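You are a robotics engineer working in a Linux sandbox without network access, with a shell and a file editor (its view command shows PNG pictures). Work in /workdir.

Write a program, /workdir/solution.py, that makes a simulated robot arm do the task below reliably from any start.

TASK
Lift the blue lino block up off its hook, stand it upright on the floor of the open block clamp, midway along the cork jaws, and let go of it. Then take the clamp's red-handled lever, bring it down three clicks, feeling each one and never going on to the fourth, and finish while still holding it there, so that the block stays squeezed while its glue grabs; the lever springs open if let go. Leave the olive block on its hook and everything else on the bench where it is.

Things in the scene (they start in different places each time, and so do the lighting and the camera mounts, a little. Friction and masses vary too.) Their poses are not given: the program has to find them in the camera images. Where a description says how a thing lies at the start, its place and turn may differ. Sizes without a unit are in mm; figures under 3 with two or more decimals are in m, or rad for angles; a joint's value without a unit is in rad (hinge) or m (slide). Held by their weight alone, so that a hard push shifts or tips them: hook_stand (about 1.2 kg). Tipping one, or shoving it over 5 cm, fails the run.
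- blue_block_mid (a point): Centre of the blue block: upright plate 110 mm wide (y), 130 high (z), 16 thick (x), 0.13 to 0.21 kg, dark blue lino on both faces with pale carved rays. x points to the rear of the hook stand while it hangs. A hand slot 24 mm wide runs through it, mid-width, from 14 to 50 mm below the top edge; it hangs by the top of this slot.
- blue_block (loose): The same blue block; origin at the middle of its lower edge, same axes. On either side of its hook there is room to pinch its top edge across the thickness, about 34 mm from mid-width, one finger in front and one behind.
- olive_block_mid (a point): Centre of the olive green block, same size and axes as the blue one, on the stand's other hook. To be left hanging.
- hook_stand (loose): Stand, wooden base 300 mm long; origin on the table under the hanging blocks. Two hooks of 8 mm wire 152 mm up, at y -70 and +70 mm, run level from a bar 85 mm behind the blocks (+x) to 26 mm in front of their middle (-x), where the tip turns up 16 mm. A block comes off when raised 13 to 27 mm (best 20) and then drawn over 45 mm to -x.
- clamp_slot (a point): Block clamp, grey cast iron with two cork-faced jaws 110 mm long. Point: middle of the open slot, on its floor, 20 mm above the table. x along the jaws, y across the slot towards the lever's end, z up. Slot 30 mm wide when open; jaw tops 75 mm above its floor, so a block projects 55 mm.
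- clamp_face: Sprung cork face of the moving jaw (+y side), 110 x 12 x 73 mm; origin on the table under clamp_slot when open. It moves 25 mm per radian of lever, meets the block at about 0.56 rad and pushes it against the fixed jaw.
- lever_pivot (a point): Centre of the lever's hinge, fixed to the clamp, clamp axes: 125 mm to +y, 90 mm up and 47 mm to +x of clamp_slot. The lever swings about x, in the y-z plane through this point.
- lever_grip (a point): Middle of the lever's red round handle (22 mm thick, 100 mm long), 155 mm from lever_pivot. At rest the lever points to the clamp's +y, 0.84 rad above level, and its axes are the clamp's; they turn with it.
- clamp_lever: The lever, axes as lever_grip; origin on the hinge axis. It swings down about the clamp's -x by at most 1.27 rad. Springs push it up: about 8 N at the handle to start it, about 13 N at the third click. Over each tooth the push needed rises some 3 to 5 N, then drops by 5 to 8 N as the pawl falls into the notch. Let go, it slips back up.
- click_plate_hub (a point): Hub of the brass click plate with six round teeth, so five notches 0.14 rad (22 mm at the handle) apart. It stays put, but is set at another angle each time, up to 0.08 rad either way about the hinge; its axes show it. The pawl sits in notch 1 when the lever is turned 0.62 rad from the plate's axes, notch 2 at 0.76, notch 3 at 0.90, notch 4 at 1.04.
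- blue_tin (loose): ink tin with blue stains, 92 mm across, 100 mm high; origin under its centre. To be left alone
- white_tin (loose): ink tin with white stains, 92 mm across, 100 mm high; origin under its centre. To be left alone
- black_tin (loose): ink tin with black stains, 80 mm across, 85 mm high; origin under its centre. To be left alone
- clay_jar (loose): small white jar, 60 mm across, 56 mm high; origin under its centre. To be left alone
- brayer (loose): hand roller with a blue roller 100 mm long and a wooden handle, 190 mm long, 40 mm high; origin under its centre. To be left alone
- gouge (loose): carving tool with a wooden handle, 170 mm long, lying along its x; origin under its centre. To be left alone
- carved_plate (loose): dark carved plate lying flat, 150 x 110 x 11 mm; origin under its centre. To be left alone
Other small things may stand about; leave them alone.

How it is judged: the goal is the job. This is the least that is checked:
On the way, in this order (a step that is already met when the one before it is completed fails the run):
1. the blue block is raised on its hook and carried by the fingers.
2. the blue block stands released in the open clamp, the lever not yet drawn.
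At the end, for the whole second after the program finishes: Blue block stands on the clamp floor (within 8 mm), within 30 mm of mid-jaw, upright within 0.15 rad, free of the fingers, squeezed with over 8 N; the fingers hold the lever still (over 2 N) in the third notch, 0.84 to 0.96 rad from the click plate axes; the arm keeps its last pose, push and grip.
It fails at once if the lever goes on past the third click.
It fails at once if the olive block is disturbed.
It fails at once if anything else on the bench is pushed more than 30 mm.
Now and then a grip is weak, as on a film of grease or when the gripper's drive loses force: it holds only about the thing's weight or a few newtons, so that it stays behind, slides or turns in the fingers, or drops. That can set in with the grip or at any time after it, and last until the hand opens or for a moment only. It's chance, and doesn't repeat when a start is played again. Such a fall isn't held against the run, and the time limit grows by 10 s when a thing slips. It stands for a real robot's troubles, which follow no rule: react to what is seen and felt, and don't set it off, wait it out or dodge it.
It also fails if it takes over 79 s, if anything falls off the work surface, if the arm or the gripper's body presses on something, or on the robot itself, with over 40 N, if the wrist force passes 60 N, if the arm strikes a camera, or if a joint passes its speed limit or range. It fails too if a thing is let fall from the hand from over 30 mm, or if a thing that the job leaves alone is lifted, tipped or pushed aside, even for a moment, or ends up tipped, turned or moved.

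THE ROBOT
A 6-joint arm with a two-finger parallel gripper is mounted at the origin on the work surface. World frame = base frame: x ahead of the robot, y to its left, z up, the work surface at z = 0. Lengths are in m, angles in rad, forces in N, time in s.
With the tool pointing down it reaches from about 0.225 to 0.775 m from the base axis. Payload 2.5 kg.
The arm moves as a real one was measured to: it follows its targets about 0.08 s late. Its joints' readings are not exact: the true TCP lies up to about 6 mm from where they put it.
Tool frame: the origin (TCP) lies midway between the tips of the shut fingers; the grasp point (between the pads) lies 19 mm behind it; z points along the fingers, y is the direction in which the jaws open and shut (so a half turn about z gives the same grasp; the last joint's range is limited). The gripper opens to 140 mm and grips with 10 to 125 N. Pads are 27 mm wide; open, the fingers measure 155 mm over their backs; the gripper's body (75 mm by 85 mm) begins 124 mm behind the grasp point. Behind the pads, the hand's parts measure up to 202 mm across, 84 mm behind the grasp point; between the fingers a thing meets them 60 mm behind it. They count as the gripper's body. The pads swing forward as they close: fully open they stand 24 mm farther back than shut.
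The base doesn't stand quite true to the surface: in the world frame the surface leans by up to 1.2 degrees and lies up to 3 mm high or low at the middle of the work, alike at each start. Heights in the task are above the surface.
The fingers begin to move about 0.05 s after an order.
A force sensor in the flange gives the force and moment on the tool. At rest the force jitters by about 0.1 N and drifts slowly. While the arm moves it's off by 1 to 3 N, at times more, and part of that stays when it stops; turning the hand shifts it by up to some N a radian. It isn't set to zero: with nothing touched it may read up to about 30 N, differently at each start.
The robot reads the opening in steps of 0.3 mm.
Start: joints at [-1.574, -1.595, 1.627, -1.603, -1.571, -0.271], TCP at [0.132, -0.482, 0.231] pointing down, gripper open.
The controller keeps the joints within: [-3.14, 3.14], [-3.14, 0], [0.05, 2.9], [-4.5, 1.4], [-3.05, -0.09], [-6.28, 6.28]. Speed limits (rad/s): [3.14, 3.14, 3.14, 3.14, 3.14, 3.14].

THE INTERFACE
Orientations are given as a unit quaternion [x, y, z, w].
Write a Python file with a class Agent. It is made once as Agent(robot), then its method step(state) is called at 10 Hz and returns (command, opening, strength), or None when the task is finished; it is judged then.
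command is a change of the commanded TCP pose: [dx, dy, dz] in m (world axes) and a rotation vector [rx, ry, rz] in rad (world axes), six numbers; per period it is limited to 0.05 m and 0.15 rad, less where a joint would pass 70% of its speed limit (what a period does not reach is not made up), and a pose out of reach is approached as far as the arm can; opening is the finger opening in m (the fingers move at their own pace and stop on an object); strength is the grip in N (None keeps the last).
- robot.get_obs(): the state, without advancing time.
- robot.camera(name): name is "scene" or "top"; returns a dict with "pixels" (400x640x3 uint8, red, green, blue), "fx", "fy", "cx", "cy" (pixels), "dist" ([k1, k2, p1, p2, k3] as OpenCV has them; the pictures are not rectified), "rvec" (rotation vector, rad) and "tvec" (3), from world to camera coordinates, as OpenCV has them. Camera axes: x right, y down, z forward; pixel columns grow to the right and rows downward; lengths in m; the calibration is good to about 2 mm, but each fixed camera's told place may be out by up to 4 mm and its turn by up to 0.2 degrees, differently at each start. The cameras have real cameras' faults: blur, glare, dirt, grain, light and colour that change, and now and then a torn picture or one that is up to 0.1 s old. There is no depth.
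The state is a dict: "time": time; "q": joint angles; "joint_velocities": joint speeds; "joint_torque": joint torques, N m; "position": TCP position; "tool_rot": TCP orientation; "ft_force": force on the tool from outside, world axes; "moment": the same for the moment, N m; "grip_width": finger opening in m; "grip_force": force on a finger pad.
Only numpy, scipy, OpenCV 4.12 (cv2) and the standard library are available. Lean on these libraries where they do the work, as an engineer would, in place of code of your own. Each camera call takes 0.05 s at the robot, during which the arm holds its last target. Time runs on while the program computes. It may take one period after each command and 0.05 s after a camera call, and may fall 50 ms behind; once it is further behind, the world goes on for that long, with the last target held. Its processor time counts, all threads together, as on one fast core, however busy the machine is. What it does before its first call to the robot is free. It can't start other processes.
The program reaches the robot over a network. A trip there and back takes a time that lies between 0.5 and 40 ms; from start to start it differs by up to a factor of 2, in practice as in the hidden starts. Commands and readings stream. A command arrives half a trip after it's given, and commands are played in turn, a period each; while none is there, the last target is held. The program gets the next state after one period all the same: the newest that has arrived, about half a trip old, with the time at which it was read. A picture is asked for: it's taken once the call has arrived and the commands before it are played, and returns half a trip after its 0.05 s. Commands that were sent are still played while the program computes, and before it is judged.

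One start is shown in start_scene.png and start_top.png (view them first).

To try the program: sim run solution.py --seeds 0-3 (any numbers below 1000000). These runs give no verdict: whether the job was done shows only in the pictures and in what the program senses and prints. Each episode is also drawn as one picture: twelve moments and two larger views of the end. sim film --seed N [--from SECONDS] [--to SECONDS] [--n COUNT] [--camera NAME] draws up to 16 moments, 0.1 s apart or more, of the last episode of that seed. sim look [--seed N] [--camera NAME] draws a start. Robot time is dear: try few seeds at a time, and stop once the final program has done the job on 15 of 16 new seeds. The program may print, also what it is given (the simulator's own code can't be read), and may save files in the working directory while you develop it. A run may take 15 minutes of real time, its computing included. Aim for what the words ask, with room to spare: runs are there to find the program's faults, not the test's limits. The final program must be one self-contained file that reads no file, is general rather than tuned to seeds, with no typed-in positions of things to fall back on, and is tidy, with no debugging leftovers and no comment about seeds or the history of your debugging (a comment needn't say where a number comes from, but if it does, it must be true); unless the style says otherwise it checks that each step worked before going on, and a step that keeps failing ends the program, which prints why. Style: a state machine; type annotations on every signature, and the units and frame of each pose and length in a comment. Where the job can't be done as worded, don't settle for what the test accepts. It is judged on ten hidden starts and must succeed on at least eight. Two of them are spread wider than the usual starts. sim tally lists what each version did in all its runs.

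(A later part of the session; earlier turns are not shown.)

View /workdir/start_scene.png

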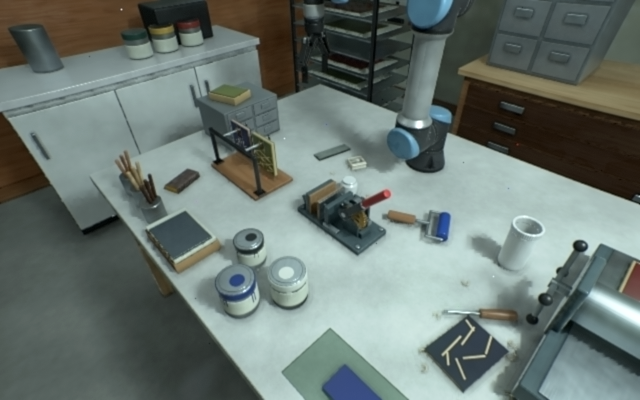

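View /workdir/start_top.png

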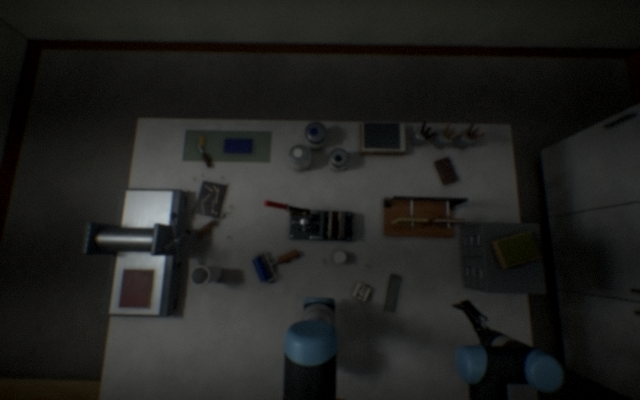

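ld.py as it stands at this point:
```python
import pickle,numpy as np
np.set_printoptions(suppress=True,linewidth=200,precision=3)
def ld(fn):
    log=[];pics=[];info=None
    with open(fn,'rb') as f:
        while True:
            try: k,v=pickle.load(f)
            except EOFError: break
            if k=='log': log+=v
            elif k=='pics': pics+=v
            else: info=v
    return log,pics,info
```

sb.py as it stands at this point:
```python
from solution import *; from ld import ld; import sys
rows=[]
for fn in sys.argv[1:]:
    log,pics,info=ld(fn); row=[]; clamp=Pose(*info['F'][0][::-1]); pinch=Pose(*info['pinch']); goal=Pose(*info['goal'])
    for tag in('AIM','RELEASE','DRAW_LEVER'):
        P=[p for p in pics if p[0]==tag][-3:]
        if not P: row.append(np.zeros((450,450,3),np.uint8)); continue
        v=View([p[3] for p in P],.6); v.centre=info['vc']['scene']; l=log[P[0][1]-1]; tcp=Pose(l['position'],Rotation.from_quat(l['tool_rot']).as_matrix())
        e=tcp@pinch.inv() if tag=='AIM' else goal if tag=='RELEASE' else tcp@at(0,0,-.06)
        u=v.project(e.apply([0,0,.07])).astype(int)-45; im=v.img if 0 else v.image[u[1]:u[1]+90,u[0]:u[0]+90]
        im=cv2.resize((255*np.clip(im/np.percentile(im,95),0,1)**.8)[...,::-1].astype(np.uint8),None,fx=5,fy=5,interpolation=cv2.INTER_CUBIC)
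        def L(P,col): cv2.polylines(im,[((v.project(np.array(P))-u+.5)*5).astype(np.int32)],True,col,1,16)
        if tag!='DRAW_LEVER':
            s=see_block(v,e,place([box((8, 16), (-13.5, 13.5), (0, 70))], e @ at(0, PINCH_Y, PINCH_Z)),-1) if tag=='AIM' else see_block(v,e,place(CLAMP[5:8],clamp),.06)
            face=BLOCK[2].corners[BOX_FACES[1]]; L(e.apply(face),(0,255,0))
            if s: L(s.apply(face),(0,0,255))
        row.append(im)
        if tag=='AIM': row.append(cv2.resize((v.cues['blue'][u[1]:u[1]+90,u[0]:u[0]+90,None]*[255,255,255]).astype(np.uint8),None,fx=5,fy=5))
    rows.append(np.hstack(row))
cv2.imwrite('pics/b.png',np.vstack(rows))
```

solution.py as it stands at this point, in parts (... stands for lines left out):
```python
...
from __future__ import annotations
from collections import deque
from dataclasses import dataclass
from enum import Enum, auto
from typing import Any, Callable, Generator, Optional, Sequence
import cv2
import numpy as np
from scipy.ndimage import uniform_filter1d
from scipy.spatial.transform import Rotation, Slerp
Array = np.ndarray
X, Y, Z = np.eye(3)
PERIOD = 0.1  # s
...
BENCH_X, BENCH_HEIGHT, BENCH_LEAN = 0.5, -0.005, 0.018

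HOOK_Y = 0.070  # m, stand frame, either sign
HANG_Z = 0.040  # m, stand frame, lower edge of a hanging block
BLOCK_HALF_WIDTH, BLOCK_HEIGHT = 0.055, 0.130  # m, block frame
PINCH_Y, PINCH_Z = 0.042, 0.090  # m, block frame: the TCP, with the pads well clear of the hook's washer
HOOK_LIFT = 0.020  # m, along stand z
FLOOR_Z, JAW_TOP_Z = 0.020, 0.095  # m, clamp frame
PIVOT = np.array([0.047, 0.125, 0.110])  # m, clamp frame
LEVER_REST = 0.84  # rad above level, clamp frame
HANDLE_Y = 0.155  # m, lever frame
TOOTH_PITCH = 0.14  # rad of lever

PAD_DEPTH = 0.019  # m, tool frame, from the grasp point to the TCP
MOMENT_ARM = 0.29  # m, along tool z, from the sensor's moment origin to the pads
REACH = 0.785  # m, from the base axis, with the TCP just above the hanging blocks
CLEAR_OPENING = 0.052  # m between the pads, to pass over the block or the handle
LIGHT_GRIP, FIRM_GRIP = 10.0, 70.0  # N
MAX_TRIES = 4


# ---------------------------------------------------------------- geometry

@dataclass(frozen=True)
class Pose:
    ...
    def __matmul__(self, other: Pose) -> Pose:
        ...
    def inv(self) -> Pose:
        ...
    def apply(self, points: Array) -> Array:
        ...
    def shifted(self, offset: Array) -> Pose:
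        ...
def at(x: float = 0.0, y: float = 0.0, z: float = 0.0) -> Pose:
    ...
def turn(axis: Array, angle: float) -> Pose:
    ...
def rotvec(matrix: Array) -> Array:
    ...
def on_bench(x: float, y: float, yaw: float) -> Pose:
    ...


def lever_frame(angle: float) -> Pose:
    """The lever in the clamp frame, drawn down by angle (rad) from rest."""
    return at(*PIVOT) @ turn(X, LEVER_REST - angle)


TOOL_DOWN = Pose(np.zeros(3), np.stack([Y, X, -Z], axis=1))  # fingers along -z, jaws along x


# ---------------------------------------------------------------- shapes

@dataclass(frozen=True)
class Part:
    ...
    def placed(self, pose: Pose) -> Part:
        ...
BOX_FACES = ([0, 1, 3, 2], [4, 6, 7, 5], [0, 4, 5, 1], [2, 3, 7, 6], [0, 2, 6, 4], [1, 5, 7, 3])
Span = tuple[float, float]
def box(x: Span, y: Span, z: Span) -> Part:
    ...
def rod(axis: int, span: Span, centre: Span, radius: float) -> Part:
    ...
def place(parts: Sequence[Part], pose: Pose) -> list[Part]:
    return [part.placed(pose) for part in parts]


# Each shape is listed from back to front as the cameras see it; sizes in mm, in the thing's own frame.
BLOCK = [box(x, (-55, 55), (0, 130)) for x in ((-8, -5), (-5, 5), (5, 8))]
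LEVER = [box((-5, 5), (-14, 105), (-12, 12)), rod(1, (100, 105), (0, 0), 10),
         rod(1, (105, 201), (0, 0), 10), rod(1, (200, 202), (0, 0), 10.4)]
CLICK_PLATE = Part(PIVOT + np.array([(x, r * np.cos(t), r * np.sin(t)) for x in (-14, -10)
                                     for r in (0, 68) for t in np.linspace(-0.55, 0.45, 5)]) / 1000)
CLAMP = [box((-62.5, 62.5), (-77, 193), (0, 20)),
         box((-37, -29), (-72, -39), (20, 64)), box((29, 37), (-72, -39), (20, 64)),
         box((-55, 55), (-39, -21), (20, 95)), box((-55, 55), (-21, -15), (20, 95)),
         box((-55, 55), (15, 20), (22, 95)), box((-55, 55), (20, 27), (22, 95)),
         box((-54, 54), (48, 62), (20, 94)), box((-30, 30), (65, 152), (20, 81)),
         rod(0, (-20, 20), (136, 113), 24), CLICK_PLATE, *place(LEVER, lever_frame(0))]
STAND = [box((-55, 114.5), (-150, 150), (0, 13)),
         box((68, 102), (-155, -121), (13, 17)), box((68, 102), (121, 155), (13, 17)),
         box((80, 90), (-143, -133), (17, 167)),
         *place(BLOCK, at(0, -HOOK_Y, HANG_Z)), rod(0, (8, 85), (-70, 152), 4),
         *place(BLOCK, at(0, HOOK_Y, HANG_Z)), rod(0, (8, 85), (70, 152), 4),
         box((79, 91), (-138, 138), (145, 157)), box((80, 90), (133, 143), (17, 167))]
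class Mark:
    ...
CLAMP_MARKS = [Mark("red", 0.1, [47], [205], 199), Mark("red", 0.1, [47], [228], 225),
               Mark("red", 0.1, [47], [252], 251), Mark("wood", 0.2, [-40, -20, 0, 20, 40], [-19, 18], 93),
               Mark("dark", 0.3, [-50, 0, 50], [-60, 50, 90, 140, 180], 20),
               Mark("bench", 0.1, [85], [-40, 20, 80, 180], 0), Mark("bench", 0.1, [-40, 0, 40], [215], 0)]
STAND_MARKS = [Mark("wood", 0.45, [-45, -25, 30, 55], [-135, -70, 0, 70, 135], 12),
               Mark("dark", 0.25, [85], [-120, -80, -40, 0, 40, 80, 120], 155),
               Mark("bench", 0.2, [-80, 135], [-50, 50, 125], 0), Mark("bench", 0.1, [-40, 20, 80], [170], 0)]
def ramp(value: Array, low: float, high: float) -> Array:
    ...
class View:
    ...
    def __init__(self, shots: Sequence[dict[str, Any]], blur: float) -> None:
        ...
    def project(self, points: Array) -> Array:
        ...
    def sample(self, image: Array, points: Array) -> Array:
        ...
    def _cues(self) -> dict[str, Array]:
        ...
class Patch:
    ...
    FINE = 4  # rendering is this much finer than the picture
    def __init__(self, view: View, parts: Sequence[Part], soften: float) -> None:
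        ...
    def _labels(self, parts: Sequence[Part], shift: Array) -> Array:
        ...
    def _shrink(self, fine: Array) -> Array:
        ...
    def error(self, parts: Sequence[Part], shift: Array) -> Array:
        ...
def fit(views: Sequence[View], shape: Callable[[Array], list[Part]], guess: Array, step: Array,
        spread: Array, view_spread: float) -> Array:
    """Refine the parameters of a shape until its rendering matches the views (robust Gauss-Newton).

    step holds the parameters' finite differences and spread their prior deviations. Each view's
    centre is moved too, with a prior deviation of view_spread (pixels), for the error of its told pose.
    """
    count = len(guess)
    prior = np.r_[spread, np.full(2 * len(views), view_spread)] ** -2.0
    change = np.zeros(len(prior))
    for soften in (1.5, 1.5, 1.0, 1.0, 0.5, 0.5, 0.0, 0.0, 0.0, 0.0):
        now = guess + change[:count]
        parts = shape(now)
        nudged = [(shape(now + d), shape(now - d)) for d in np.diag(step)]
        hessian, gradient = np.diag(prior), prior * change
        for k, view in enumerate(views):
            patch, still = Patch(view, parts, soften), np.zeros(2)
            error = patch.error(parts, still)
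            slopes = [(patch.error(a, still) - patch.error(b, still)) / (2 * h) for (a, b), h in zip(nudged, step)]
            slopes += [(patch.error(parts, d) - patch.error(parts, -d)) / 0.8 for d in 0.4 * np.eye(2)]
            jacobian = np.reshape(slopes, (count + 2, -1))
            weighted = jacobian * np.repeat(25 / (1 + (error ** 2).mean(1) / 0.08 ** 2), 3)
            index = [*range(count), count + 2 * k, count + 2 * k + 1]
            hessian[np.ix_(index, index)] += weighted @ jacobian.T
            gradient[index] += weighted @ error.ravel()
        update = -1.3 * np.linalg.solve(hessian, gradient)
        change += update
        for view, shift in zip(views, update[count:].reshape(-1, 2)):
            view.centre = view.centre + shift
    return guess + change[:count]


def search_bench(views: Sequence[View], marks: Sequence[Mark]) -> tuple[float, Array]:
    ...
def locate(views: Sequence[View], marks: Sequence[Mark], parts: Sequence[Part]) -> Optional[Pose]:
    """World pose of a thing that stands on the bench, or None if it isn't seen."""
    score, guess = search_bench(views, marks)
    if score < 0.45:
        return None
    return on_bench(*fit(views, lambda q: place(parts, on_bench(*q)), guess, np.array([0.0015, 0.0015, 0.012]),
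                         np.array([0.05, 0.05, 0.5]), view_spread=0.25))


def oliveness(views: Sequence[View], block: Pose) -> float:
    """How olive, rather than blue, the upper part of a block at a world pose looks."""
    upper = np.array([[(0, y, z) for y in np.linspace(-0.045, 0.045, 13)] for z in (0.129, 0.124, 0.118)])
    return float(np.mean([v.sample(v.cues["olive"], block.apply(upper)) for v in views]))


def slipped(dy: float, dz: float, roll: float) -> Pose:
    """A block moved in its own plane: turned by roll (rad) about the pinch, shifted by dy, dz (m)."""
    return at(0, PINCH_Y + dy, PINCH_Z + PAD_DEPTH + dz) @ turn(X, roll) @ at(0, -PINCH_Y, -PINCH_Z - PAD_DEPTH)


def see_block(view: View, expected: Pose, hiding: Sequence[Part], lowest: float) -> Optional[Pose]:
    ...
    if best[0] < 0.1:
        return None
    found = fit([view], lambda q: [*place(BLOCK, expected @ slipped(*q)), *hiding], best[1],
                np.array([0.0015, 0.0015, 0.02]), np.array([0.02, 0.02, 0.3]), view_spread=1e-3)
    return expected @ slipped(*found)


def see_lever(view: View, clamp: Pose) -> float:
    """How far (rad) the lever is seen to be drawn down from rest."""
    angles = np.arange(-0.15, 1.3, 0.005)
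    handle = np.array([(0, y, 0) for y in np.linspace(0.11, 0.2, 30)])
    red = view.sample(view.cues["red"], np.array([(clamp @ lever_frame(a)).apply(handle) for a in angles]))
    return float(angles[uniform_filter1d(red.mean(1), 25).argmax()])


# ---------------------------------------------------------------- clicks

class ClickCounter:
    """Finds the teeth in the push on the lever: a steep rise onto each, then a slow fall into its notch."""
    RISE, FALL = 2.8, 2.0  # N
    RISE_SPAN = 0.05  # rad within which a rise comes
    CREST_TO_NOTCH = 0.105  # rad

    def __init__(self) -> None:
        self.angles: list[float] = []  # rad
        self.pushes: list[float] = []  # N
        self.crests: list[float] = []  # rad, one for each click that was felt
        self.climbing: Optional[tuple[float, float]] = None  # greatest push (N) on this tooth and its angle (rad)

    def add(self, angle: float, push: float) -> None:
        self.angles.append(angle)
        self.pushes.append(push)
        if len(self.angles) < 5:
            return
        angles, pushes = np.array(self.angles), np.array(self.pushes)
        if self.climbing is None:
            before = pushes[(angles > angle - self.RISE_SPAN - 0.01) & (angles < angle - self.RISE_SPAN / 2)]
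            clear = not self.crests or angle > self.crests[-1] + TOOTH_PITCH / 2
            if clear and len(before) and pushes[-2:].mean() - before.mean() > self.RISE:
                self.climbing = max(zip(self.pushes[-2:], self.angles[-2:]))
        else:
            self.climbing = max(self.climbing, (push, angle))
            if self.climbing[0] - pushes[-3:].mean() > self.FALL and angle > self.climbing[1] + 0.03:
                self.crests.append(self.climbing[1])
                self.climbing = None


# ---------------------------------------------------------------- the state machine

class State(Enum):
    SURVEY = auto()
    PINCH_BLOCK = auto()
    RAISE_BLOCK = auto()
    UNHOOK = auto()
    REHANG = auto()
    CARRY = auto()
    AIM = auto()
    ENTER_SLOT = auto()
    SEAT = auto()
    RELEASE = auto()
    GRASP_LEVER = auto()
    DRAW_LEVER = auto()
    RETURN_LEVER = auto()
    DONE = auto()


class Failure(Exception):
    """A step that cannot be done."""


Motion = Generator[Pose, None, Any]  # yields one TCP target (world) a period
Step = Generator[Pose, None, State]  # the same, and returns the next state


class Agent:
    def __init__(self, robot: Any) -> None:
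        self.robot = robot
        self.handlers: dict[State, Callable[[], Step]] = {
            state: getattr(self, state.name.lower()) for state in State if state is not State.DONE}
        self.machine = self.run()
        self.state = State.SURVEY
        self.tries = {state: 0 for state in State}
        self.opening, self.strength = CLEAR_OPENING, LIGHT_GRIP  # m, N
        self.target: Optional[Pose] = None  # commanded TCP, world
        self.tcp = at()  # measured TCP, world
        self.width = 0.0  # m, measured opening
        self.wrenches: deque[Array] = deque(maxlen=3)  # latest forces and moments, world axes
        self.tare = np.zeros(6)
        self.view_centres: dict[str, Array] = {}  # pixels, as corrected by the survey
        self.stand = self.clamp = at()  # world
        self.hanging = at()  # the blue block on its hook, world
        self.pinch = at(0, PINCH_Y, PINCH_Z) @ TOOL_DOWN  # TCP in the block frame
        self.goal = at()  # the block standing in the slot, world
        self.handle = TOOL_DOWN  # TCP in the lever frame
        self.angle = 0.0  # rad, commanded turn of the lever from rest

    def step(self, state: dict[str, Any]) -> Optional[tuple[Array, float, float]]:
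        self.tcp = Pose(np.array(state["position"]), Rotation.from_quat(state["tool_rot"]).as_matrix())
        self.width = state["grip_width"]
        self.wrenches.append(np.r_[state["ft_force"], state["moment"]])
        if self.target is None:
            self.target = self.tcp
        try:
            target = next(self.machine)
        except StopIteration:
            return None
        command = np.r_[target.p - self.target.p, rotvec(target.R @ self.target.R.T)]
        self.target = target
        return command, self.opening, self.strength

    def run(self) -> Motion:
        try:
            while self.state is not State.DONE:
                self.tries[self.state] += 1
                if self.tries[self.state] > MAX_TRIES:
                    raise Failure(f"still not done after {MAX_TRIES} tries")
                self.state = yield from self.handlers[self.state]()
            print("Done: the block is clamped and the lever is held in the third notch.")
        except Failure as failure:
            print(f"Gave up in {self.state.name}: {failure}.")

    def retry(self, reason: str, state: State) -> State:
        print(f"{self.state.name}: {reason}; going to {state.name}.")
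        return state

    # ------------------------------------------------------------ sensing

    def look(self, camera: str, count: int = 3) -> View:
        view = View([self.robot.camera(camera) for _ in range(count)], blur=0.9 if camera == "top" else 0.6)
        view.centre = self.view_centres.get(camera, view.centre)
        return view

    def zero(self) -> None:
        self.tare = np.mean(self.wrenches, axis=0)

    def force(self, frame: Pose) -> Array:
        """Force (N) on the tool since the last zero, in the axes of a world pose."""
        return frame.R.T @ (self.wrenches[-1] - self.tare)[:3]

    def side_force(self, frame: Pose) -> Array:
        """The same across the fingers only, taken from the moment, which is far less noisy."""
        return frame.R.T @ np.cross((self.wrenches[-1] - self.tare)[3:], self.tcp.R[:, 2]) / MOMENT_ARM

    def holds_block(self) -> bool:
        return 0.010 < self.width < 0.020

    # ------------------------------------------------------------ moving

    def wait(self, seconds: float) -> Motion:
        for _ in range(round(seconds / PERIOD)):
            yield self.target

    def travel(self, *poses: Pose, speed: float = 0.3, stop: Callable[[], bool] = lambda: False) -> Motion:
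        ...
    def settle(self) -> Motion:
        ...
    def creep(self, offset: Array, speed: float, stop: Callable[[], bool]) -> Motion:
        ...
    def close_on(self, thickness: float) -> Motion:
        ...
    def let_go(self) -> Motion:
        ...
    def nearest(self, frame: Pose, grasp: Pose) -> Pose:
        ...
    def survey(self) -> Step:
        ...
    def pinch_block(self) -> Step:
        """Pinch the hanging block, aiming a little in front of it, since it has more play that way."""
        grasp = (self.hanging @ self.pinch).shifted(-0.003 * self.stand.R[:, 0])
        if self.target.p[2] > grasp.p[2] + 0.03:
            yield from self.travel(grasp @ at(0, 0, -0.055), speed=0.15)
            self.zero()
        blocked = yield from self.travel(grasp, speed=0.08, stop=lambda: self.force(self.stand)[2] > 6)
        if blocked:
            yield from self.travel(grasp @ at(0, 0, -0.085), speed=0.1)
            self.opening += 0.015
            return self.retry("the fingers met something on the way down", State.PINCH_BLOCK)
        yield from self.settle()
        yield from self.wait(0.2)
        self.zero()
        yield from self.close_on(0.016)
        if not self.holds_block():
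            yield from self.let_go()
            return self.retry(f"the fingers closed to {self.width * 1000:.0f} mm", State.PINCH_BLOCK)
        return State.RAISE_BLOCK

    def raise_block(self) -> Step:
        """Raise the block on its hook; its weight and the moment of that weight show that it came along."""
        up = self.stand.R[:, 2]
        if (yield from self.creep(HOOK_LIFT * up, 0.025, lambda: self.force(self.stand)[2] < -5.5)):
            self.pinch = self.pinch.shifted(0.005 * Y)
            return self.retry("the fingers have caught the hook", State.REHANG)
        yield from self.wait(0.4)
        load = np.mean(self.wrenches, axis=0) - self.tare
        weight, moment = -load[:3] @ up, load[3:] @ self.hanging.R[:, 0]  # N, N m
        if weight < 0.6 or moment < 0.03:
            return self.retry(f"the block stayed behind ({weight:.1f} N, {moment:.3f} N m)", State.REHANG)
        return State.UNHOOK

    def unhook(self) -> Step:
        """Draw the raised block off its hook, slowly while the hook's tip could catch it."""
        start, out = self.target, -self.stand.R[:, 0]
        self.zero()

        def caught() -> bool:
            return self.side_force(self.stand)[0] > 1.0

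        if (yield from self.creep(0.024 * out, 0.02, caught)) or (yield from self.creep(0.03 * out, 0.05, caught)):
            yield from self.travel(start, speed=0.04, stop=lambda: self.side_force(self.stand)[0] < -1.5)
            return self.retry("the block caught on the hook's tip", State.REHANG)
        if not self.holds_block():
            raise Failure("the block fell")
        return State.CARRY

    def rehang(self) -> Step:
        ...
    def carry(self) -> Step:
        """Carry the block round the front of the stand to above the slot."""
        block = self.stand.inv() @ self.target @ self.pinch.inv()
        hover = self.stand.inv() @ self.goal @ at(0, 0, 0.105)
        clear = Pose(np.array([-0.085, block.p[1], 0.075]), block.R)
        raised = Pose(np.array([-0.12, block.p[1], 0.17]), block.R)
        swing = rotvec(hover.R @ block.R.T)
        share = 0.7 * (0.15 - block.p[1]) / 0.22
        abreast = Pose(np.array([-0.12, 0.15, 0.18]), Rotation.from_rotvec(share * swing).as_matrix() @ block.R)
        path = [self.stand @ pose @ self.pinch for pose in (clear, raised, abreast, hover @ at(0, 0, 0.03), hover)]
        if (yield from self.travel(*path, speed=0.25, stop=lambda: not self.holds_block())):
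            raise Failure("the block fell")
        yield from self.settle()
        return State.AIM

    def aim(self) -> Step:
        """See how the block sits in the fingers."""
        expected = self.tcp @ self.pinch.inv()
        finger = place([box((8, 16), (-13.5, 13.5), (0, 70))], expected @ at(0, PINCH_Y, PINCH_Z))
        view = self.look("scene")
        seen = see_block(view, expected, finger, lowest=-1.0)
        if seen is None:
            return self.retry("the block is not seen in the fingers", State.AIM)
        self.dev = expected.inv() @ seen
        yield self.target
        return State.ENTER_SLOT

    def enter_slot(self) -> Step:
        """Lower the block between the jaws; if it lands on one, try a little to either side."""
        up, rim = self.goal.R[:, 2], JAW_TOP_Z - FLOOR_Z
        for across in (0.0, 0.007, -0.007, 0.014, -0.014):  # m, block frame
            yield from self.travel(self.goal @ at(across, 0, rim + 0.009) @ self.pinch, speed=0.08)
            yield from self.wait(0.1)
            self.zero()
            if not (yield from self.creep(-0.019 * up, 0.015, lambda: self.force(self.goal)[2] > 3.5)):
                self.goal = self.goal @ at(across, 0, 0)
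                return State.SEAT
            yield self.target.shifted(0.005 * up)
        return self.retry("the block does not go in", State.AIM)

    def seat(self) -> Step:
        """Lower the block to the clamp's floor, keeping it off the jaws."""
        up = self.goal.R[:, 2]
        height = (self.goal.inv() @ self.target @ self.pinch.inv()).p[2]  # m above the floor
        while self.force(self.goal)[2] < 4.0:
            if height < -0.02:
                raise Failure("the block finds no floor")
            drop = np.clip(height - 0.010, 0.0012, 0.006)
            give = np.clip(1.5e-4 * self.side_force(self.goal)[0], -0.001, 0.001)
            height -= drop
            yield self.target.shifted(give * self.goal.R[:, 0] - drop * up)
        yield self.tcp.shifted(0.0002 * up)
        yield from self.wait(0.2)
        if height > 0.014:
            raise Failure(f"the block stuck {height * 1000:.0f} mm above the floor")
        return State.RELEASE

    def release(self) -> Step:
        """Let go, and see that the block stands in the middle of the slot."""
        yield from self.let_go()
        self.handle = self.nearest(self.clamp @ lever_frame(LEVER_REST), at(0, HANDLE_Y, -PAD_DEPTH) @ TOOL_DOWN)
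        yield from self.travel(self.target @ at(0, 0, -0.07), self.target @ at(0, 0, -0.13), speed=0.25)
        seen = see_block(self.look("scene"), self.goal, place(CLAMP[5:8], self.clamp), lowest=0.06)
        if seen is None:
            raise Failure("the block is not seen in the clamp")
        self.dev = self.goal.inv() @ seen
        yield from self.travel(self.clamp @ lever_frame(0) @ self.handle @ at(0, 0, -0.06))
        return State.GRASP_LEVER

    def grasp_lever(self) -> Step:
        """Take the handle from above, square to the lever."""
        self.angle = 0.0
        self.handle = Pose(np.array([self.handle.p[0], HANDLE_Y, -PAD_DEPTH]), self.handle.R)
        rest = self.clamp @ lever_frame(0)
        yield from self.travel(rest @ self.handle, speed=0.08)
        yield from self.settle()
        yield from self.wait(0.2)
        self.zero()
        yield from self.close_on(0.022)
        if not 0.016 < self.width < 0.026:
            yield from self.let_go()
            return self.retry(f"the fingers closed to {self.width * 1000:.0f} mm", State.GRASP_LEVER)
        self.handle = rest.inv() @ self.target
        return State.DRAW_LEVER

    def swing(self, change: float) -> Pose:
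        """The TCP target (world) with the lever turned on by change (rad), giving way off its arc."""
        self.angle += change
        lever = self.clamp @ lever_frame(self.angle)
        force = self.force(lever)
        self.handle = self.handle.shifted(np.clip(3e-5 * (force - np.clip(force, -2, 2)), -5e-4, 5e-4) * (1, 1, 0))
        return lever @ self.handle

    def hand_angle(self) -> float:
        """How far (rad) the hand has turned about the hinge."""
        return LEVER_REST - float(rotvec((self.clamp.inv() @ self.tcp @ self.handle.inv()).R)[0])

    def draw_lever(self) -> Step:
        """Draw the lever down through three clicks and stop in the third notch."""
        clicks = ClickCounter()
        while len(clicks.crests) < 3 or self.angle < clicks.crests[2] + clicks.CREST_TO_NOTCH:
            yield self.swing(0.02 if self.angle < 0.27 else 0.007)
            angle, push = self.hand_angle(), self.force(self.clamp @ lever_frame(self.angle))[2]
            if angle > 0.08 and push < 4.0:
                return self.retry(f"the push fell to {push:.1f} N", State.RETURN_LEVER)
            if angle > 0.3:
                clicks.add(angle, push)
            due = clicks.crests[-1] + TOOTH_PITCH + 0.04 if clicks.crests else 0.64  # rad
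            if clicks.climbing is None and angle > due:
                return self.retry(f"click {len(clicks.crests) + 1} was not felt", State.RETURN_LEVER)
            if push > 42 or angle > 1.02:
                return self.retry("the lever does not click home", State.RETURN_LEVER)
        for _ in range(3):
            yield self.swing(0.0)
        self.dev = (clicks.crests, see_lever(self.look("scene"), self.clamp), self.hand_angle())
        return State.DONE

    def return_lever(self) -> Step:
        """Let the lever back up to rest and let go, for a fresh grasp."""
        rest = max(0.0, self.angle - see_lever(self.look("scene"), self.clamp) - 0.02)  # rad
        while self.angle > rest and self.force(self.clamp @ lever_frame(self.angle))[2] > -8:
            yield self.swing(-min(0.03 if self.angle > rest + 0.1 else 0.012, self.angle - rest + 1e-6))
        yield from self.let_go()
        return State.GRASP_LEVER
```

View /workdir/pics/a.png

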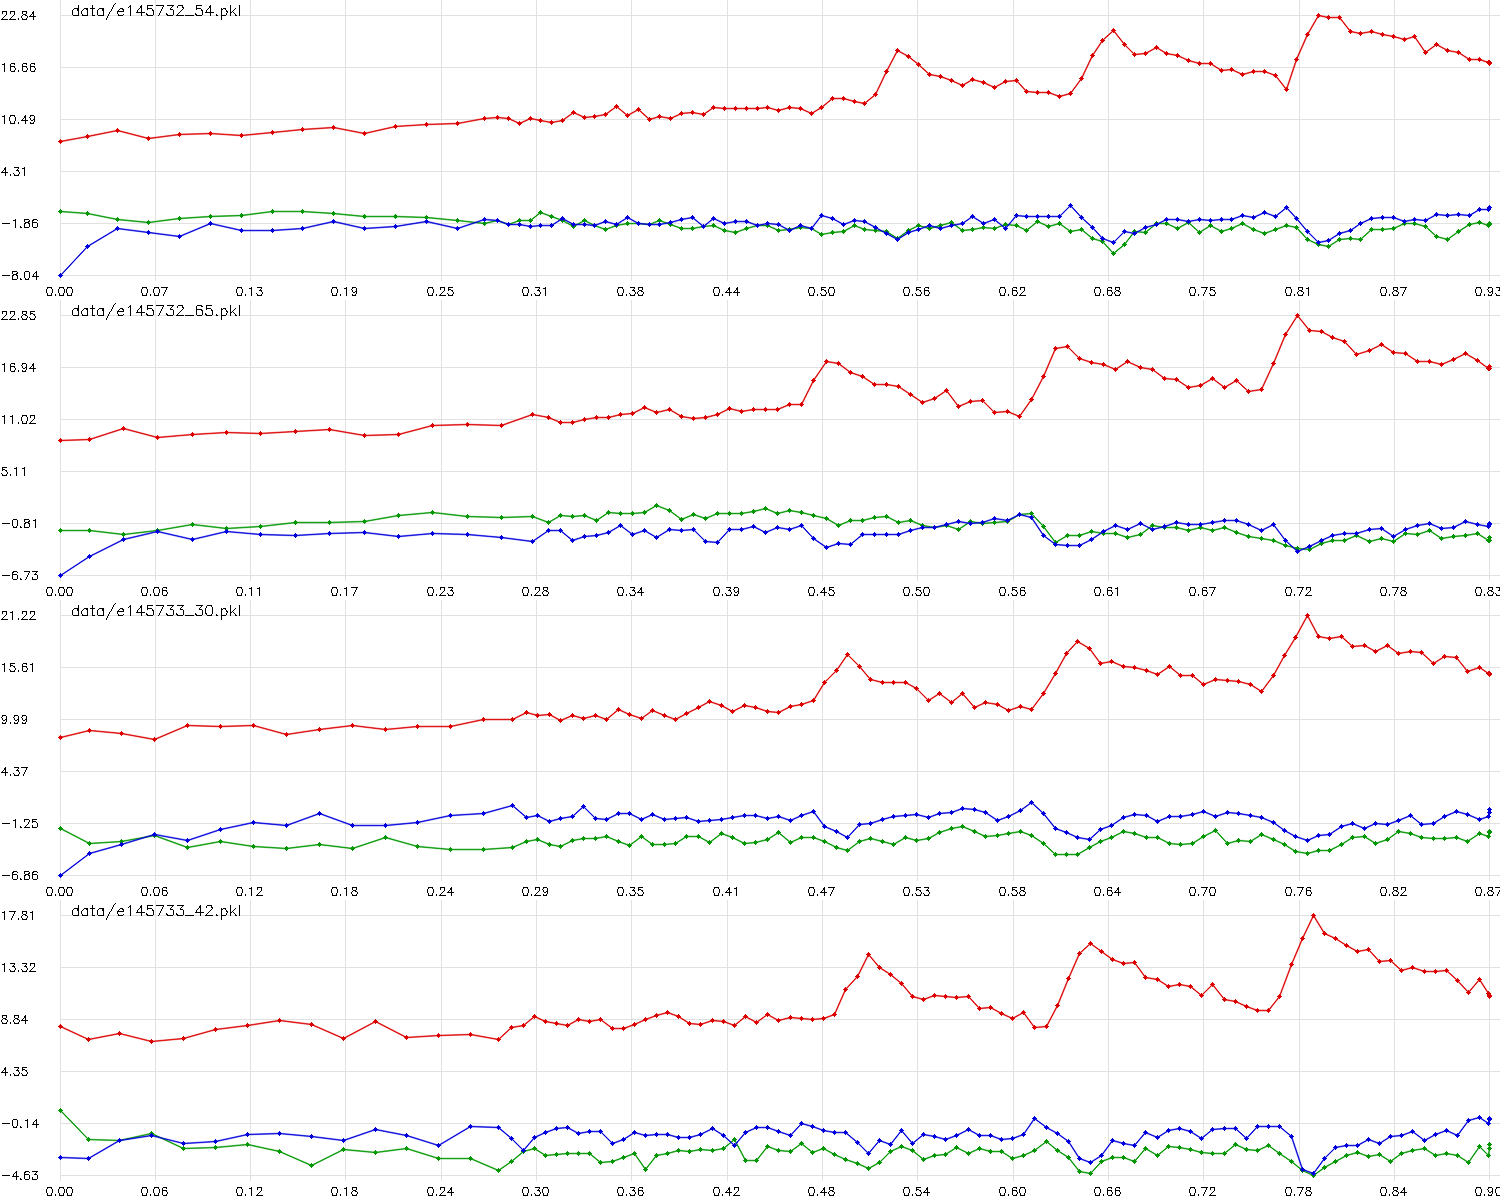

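```bash
cd /workdir; cat > ed.py <<'E'
import re
s=open('solution.py').read()
def rep(a,b):
    global s
    assert s.count(a)==1,(s.count(a),a); s=s.replace(a,b)
def between(a,b,new):
    global s
    i=s.index(a); j=s.index(b,i); s=s[:i]+new+s[j:]
E
cat > e1.py <<'E'
exec(open('ed.py').read())
rep("spread: Array, view_spread: float) -> Array:","spread: Array, view_spread: float, rounds: int) -> Array:")
rep("for soften in (1.5, 1.5, 1.0, 1.0, 0.5, 0.5, 0.0, 0.0, 0.0, 0.0):","for soften in np.maximum(0.0, np.linspace(1.5, -0.7, rounds)).tolist():")
rep("np.array([0.05, 0.05, 0.5]), view_spread=0.25))","np.array([0.05, 0.05, 0.5]), view_spread=0.25, rounds=24))")
between("def slipped(","def see_lever(",'''def moved_block(dy: float, dz: float, roll: float) -> Pose:
    """A block moved in its own plane: turned by roll (rad) about its centre, shifted by dy, dz (m)."""
    return at(0, dy, BLOCK_HEIGHT / 2 + dz) @ turn(X, roll) @ at(0, 0, -BLOCK_HEIGHT / 2)


def see_block(view: View, expected: Pose, behind: Sequence[Part], in_front: Sequence[Part]) -> Optional[Pose]:
    """World pose of the blue block, sought in the plane of its expected world pose; None if it isn't there.

    behind and in_front are the things around it (world frame).
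    """
    blue = cv2.morphologyEx(view.cues["blue"], cv2.MORPH_CLOSE, np.ones((5, 5))) - 0.45
    for part in in_front:
        cv2.fillConvexPoly(blue, cv2.convexHull(np.rint(view.project(part.corners)).astype(np.int32)), 0.0)
    cell, half, rim = 0.002, 45, 35  # m; cells of half an outline; cells of shift
    ys, zs = np.meshgrid(*[np.arange(-half - rim, half + rim + 1) * cell] * 2)
    blue = view.sample(blue, expected.apply(np.stack([0 * ys + 0.008, ys, zs + BLOCK_HEIGHT / 2], -1)))
    face = BLOCK[0].corners[BOX_FACES[0]] - BLOCK_HEIGHT / 2 * Z
    best = (-1.0, np.zeros(3))
    for roll in np.arange(-0.8, 2.0, 0.04):
        corners = np.rint(turn(X, roll).apply(face)[:, 1:] / cell).astype(np.int32) + half
        outline = cv2.fillConvexPoly(np.zeros((2 * half + 1,) * 2, np.float32), corners, 1.0)
        _, peak, _, (i, j) = cv2.minMaxLoc(cv2.matchTemplate(blue, outline, cv2.TM_CCORR) * cell ** 2)
        if peak > best[0]:
            best = (peak, np.array([(i - rim) * cell, (j - rim) * cell, roll]))
    if best[0] < 0.0008:  # m^2 of blue
        return None
    found = fit([view], lambda q: [*behind, *place(BLOCK, expected @ moved_block(*q)), *in_front], best[1],
                np.array([0.0015, 0.0015, 0.02]), np.array([0.02, 0.02, 0.3]), view_spread=1e-3, rounds=14)
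    return expected @ moved_block(*found)


''')
rep('''TOOL_DOWN = Pose(''','''def roll_of(pose: Pose) -> float:
    """The turn (rad) of a pose about its parent's x."""
    return float(np.arctan2(pose.R[2, 1], pose.R[1, 1]))


def on_corner(roll: float) -> Pose:
    """A block tipped by roll (rad) on to a lower corner, in the frame of the same block standing upright."""
    corner = -np.sign(roll) * BLOCK_HALF_WIDTH
    return at(0, corner, 0) @ turn(X, roll) @ at(0, -corner, 0)


TOOL_DOWN = Pose(''')
rep("""    SEAT = auto()
    RELEASE = auto()
""","""    SEAT = auto()
    SET_UPRIGHT = auto()
    RELEASE = auto()
    PINCH_IN_SLOT = auto()
""")
rep("""        self.goal = at()  # the block standing in the slot, world
""","""        self.goal = at()  # the block standing in the slot, world
        self.roll = 0.0  # rad about block x, by which the block has turned in the fingers
        self.left_at = at()  # the released block as seen, in the goal's frame
""")
rep("self.tare = np.mean(self.wrenches, axis=0)\n\n","self.tare = np.median(self.wrenches, axis=0)\n\n")
rep("""    # ------------------------------------------------------------ moving
""",'''    def find_block(self, expected: Pose) -> Optional[Pose]:
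        """Look for the block in or above the slot, near a world pose; returns its world pose."""
        view = self.look("scene")
        facing = self.tcp if self.tcp.R[:, 1] @ (view.eye - self.tcp.p) > 0 else self.tcp @ turn(Z, np.pi)
        near_finger = FINGER.placed(facing @ at(0, self.width / 2, 0))
        return see_block(view, expected, place(FIXED_JAW, self.clamp), [*place(MOVING_JAW, self.clamp), near_finger])

    def see_pinch(self) -> bool:
        """Update how the block sits in the fingers; False if it isn't seen there."""
        seen = self.find_block(self.tcp @ self.pinch.inv()) if self.holds_block() else None
        if seen is None:
            return False
        self.dev = self.pinch @ self.tcp.inv() @ seen
        self.pinch = seen.inv() @ self.tcp
        self.roll = roll_of(self.goal.inv() @ seen)
        return True

    def block_height(self) -> float:
        """Commanded height (m) of the held block's lowest corner above the clamp's floor."""
        return float((self.goal.inv() @ self.target @ self.pinch.inv()).apply(BLOCK[1].corners)[:, 2].min())

    # ------------------------------------------------------------ moving
''')
between("CLAMP = [box(","STAND = [",'''FIXED_JAW = [box((-55, 55), (-39, -21), (20, 95)), box((-55, 55), (-21, -15), (20, 95))]
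MOVING_JAW = [box((-55, 55), (15, 20), (22, 95)), box((-55, 55), (20, 27), (22, 95)),
              box((-54, 54), (48, 62), (20, 94))]
CLAMP = [box((-62.5, 62.5), (-77, 193), (0, 20)),
         box((-37, -29), (-72, -39), (20, 64)), box((29, 37), (-72, -39), (20, 64)),
         *FIXED_JAW, *MOVING_JAW, box((-30, 30), (65, 152), (20, 81)),
         rod(0, (-20, 20), (136, 113), 24), CLICK_PLATE, *place(LEVER, lever_frame(0))]
FINGER = box((-13.5, 13.5), (0, 8), (-70, 0))  # tool axes, from the face of the pad
''')
rep('''        load = np.mean(self.wrenches, axis=0) - self.tare''','''        load = np.median(self.wrenches, axis=0) - self.tare''')
rep("if weight < 0.6 or moment < 0.03:","self.dev = (round(weight, 2), round(moment, 3))\n        if weight < 0.3 or not 0.025 < moment < 0.17:")
rep('''        if not self.holds_block():
            raise Failure("the block fell")
        return State.CARRY''','''        return State.CARRY''')
rep("hover = self.stand.inv() @ self.goal @ at(0, 0, 0.105)","hover = self.stand.inv() @ self.goal @ at(0, 0, HOVER)")
rep("(clear, raised, abreast, hover @ at(0, 0, 0.03), hover)]","(clear, raised, abreast, hover)]")
rep("PIVOT = np","RIM = JAW_TOP_Z - FLOOR_Z  # m, height of the jaws above the clamp's floor\nHOVER = 0.135  # m, height of the carried block above the clamp's floor\nPIVOT = np")
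rep("MAX_TRIES = 4","MAX_LEAN = 0.45  # rad about block x, of the hand over the slot\nMAX_TRIES = 4")
between("    def aim(self)","    def grasp_lever(",'''    def aim(self) -> Step:
        """Above the slot, see how the block sits in the fingers."""
        yield from self.travel(self.target.shifted(max(0.0, RIM + 0.03 - self.block_height()) * Z), speed=0.12)
        yield from self.settle()
        if not self.holds_block():
            return self.retry("the block fell", State.RELEASE)
        if not self.see_pinch():
            return self.retry("the block is not seen in the fingers", State.AIM)
        upright_hand = self.nearest(self.goal, TOOL_DOWN)
        self.roll = roll_of(upright_hand @ self.pinch.inv())
        return State.ENTER_SLOT

    def enter_slot(self) -> Step:
        """Lower the block between the jaws; if it lands on one, try a little to either side."""
        up = self.goal.R[:, 2]
        inset = np.clip(0.03 * self.roll, -0.011, 0.011)  # m: a lone low corner must not miss the floor
        for across in (0.0, 0.007, -0.007, 0.014, -0.014):  # m, block frame
            above = self.goal @ at(across, inset, RIM + 0.012) @ on_corner(self.roll) @ self.pinch
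            level = above.shifted(max(0.0, self.target.p[2] - above.p[2] - 0.02) * up)
            yield from self.travel(level, above, speed=0.12)
            yield from self.wait(0.1)
            self.zero()
            landed = yield from self.creep(-0.024 * up, 0.016,
                                           lambda: self.force(self.goal)[2] > 3.5 or not self.holds_block())
            if not self.holds_block():
                return self.retry("the block fell", State.RELEASE)
            if not landed:
                self.goal = self.goal @ at(across, 0, 0)
                return State.SEAT
            yield self.target.shifted(0.005 * up)
            if not self.see_pinch():
                break
        return self.retry("the block does not go in", State.AIM)

    def seat(self) -> Step:
        """Lower the block to the clamp's floor, keeping it off the jaws."""
        up = self.goal.R[:, 2]
        while self.force(self.goal)[2] < 4.0 and self.block_height() > -0.014 and self.holds_block():
            drop = np.clip(self.block_height() - 0.013, 0.0012, 0.005)
            give = np.clip(1.5e-4 * self.side_force(self.goal)[0], -0.001, 0.001)
            yield self.target.shifted(give * self.goal.R[:, 0] - drop * up)
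        yield self.target.shifted((self.tcp.p[2] - self.target.p[2] + 0.0002) * up)
        yield from self.wait(0.2)
        print("  dev seat", round(self.block_height() * 1000, 1))
        if not self.holds_block():
            return self.retry("the block fell", State.RELEASE)
        if not self.see_pinch() or self.block_height() > 0.018:
            return self.retry("the block is not seen on the floor", State.AIM)
        return State.SET_UPRIGHT if abs(self.roll) > 0.07 else State.RELEASE

    def set_upright(self) -> Step:
        """Rock a block that has turned in the fingers back about the corner on which it stands.

        The hand turns with it as far as it may lean; after that the block swivels in a light grip.
        """
        print(f"The block has turned by {self.roll:.2f} rad in the fingers; setting it upright.")
        pads = self.target @ at(0, 0, -PAD_DEPTH)
        upright = self.target @ self.pinch.inv() @ on_corner(self.roll).inv()
        in_block = self.pinch.apply(-PAD_DEPTH * Z)
        self.strength, rise = LIGHT_GRIP, 0.0  # m
        for roll in np.linspace(self.roll, 0, int(abs(self.roll) / 0.025) + 3)[1:]:
            push = self.force(self.goal)[2]
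            rise += np.clip(1e-4 * (push - np.clip(push, 3.0, 8.0)), -0.0002, 0.0015)
            lean = turn(self.goal.R[:, 0], np.clip(roll - self.roll, -MAX_LEAN, MAX_LEAN))
            yield Pose((upright @ on_corner(roll)).apply(in_block) + rise * Z, lean.R @ pads.R) @ at(0, 0, PAD_DEPTH)
        yield from self.wait(0.2)
        return State.RELEASE

    def release(self) -> Step:
        """Let go, and see that the block stands upright in the middle of the slot."""
        yield from self.let_go()
        above = self.goal @ at(0, PINCH_Y, 0.22) @ self.nearest(self.goal, TOOL_DOWN)
        yield from self.travel(self.target.shifted(0.06 * Z), above, speed=0.25)
        seen = self.find_block(self.goal)
        if seen is None:
            raise Failure("the block is not seen in the clamp")
        self.left_at = self.goal.inv() @ seen
        self.dev = self.left_at
        _, along, height = self.left_at.p
        if abs(along) > 0.02 or abs(height) > 0.025 or abs(roll_of(self.left_at)) > 0.2:
            return self.retry(f"the block stands {along * 1000:.0f} mm off mid-jaw, {height * 1000:.0f} mm up, "
                              f"turned by {roll_of(self.left_at):.2f} rad", State.PINCH_IN_SLOT)
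        self.handle = self.nearest(self.clamp @ lever_frame(LEVER_REST), at(0, HANDLE_Y, -PAD_DEPTH) @ TOOL_DOWN)
        yield from self.travel(self.clamp @ lever_frame(0) @ self.handle @ at(0, 0, -0.06))
        return State.GRASP_LEVER

    def pinch_in_slot(self) -> Step:
        """Take a badly placed block up again by its upper edge."""
        pads = self.left_at.apply([0, 0.03, PINCH_Z + PAD_DEPTH])  # m, goal frame
        pads[2] = max(pads[2], RIM + PAD_DEPTH + 0.012)
        lean = np.clip(roll_of(self.left_at), -MAX_LEAN, MAX_LEAN)
        grasp = self.goal @ at(*pads) @ turn(X, lean) @ at(0, 0, -PAD_DEPTH) @ self.nearest(self.goal, TOOL_DOWN)
        yield from self.travel(grasp.shifted(0.07 * Z), speed=0.2)
        yield from self.settle()
        self.zero()
        if (yield from self.travel(grasp, speed=0.05, stop=lambda: self.force(self.goal)[2] > 6)):
            return self.retry("the fingers met something on the way down", State.RELEASE)
        yield from self.settle()
        self.zero()
        yield from self.close_on(0.016)
        if not self.holds_block():
            return self.retry(f"the fingers closed to {self.width * 1000:.0f} mm", State.RELEASE)
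        self.pinch = (self.goal @ self.left_at).inv() @ grasp
        return State.AIM

''')
rep('''            raise Failure("the block fell")
        yield from self.settle()
        return State.AIM''','''            raise Failure("the block fell")
        return State.AIM''')
between("    def draw_lever(","    def return_lever(",'''    def draw_lever(self) -> Step:
        """Draw the lever down through three clicks and stop in the third notch."""
        clicks = ClickCounter()
        while len(clicks.crests) < 3 or self.angle < clicks.crests[2] + clicks.CREST_TO_NOTCH:
            yield self.swing(0.02 if self.angle < 0.27 else 0.007)
            fault = clicks.add(self.hand_angle(), self.force(self.clamp @ lever_frame(self.angle))[2])
            if fault:
                return self.retry(fault, State.RETURN_LEVER)
        for _ in range(3):
            yield self.swing(0.0)
        lag = self.hand_angle() - see_lever(self.look("scene", 2), self.clamp)  # rad
        yield self.target
        push = self.force(self.clamp @ lever_frame(self.angle))[2]
        self.dev = (np.round(clicks.crests, 3), round(self.hand_angle(), 3), round(lag, 3), round(push, 1))
        if lag > 0.07 or push < 0.6 * np.median(clicks.pushes[-5:]):
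            return self.retry(f"the lever is {lag:.2f} rad behind the hand, pushing {push:.1f} N", State.RETURN_LEVER)
        return State.DONE

''')
between("class ClickCounter:","# ---------------------------------------------------------------- the state",'''class ClickCounter:
    """Finds the teeth in the push on the lever: a steep rise on to each, then a slow fall into its notch."""
    RISE, FALL = 2.6, 2.0  # N
    FIRST_CREST = (0.36, 0.65)  # rad from rest, wherever the click plate is set
    CREST_TO_NOTCH = 0.105  # rad

    def __init__(self) -> None:
        self.angles: list[float] = []  # rad from rest
        self.pushes: list[float] = []  # N
        self.crests: list[float] = []  # rad from rest, one for each click felt
        self.climb: Optional[tuple[float, float]] = None  # greatest push (N) on this tooth, and its angle (rad)

    def add(self, angle: float, push: float) -> Optional[str]:
        """Take a reading; returns what is wrong if it doesn't fit a well held lever."""
        self.angles.append(angle)
        self.pushes.append(push)
        if angle < 0.08:
            return None
        if push < 2.5 or push < min(self.pushes[-4:-1]) - 4.0:
            return f"the push fell to {push:.1f} N"
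        if push > 42.0:
            return f"the push rose to {push:.1f} N"
        first, last = self.crests[-1] + TOOTH_PITCH + np.array([-0.05, 0.04]) if self.crests else self.FIRST_CREST
        if self.climb is None:
            age = angle - np.array(self.angles)
            before = np.array(self.pushes)[(age > 0.025) & (age < 0.06)]
            if angle > first and len(before) and np.mean(self.pushes[-2:]) - before.mean() > self.RISE:
                self.climb = max(zip(self.pushes[-2:], self.angles[-2:]))
                self.onset = angle
            elif angle > last:
                return f"tooth {len(self.crests) + 1} was not felt"
            return None
        self.climb = max(self.climb, (push, angle))
        peak, crest = self.climb
        if angle > crest + 0.03 and np.mean(self.pushes[-3:]) < peak - self.FALL:
            self.crests.append(crest)
            self.climb = None
        elif angle > self.onset + 0.11:
            return f"the pawl was not felt to fall into notch {len(self.crests) + 1}"
        return None


''')
rep("its angle (rad)\n\n","its angle (rad)\n        self.onset = 0.0  # rad from rest, where this tooth was first felt\n\n")
open('solution.py','w').write(s)
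E
python3 e1.py; cat > sb.py <<'E'
from solution import *; from ld import ld; import sys,itertools,time
rows=[]
for fn in sys.argv[1:]:
    log,pics,info=ld(fn); clamp=Pose(*info['F'][0][::-1]); goal=Pose(*info['goal'])
    for (tag,i),P in itertools.groupby(pics,key=lambda p:p[:2]):
        if tag in('SURVEY','DRAW_LEVER','RETURN_LEVER'): continue
        P=[p for p in P if p[2]=='scene']
        v=View([p[3] for p in P],.6); v.centre=info['vc']['scene']; l=log[i-1]; tcp=Pose(l['position'],Rotation.from_quat(l['tool_rot']).as_matrix())
        e=goal if tag=='RELEASE' else Pose(tcp.p-goal.R@[0,PINCH_Y,PINCH_Z],goal.R)
        u=v.project(e.apply([0,0,.07])).astype(int)-45; im=v.image[u[1]:u[1]+90,u[0]:u[0]+90]
        im=cv2.resize((255*np.clip(im/np.percentile(im,95),0,1)**.8)[...,::-1].astype(np.uint8),None,fx=4,fy=4,interpolation=cv2.INTER_CUBIC)
        def L(P,col): cv2.polylines(im,[((v.project(np.array(P))-u+.5)*4).astype(np.int32)],True,col,1,16)
        a=Agent(None); a.tcp=tcp; a.width=l['grip_width']; a.clamp=clamp; a.look=lambda c:v; t=time.time(); s=a.find_block(e); t=time.time()-t
        face=BLOCK[2].corners[BOX_FACES[1]]
        if s: L(s.apply(face),(0,0,255)); d=e.inv()@s; cv2.putText(im,f"{d.p[1]*1e3:.0f} {d.p[2]*1e3:.0f} {roll_of(d):.2f} t{t:.2f}",(2,350),0,.55,(0,0,255))
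        cv2.putText(im,f"{fn[6:-4]} {tag} {l['time']:.1f}",(2,14),0,.5,(0,0,255)); rows.append(im)
while len(rows)%5: rows.append(rows[0]*0)
cv2.imwrite('pics/b.png',np.vstack([np.hstack(rows[i:i+5]) for i in range(0,len(rows),5)]))
E
python3 sb.py data/e14573*
```

View /workdir/pics/b.png

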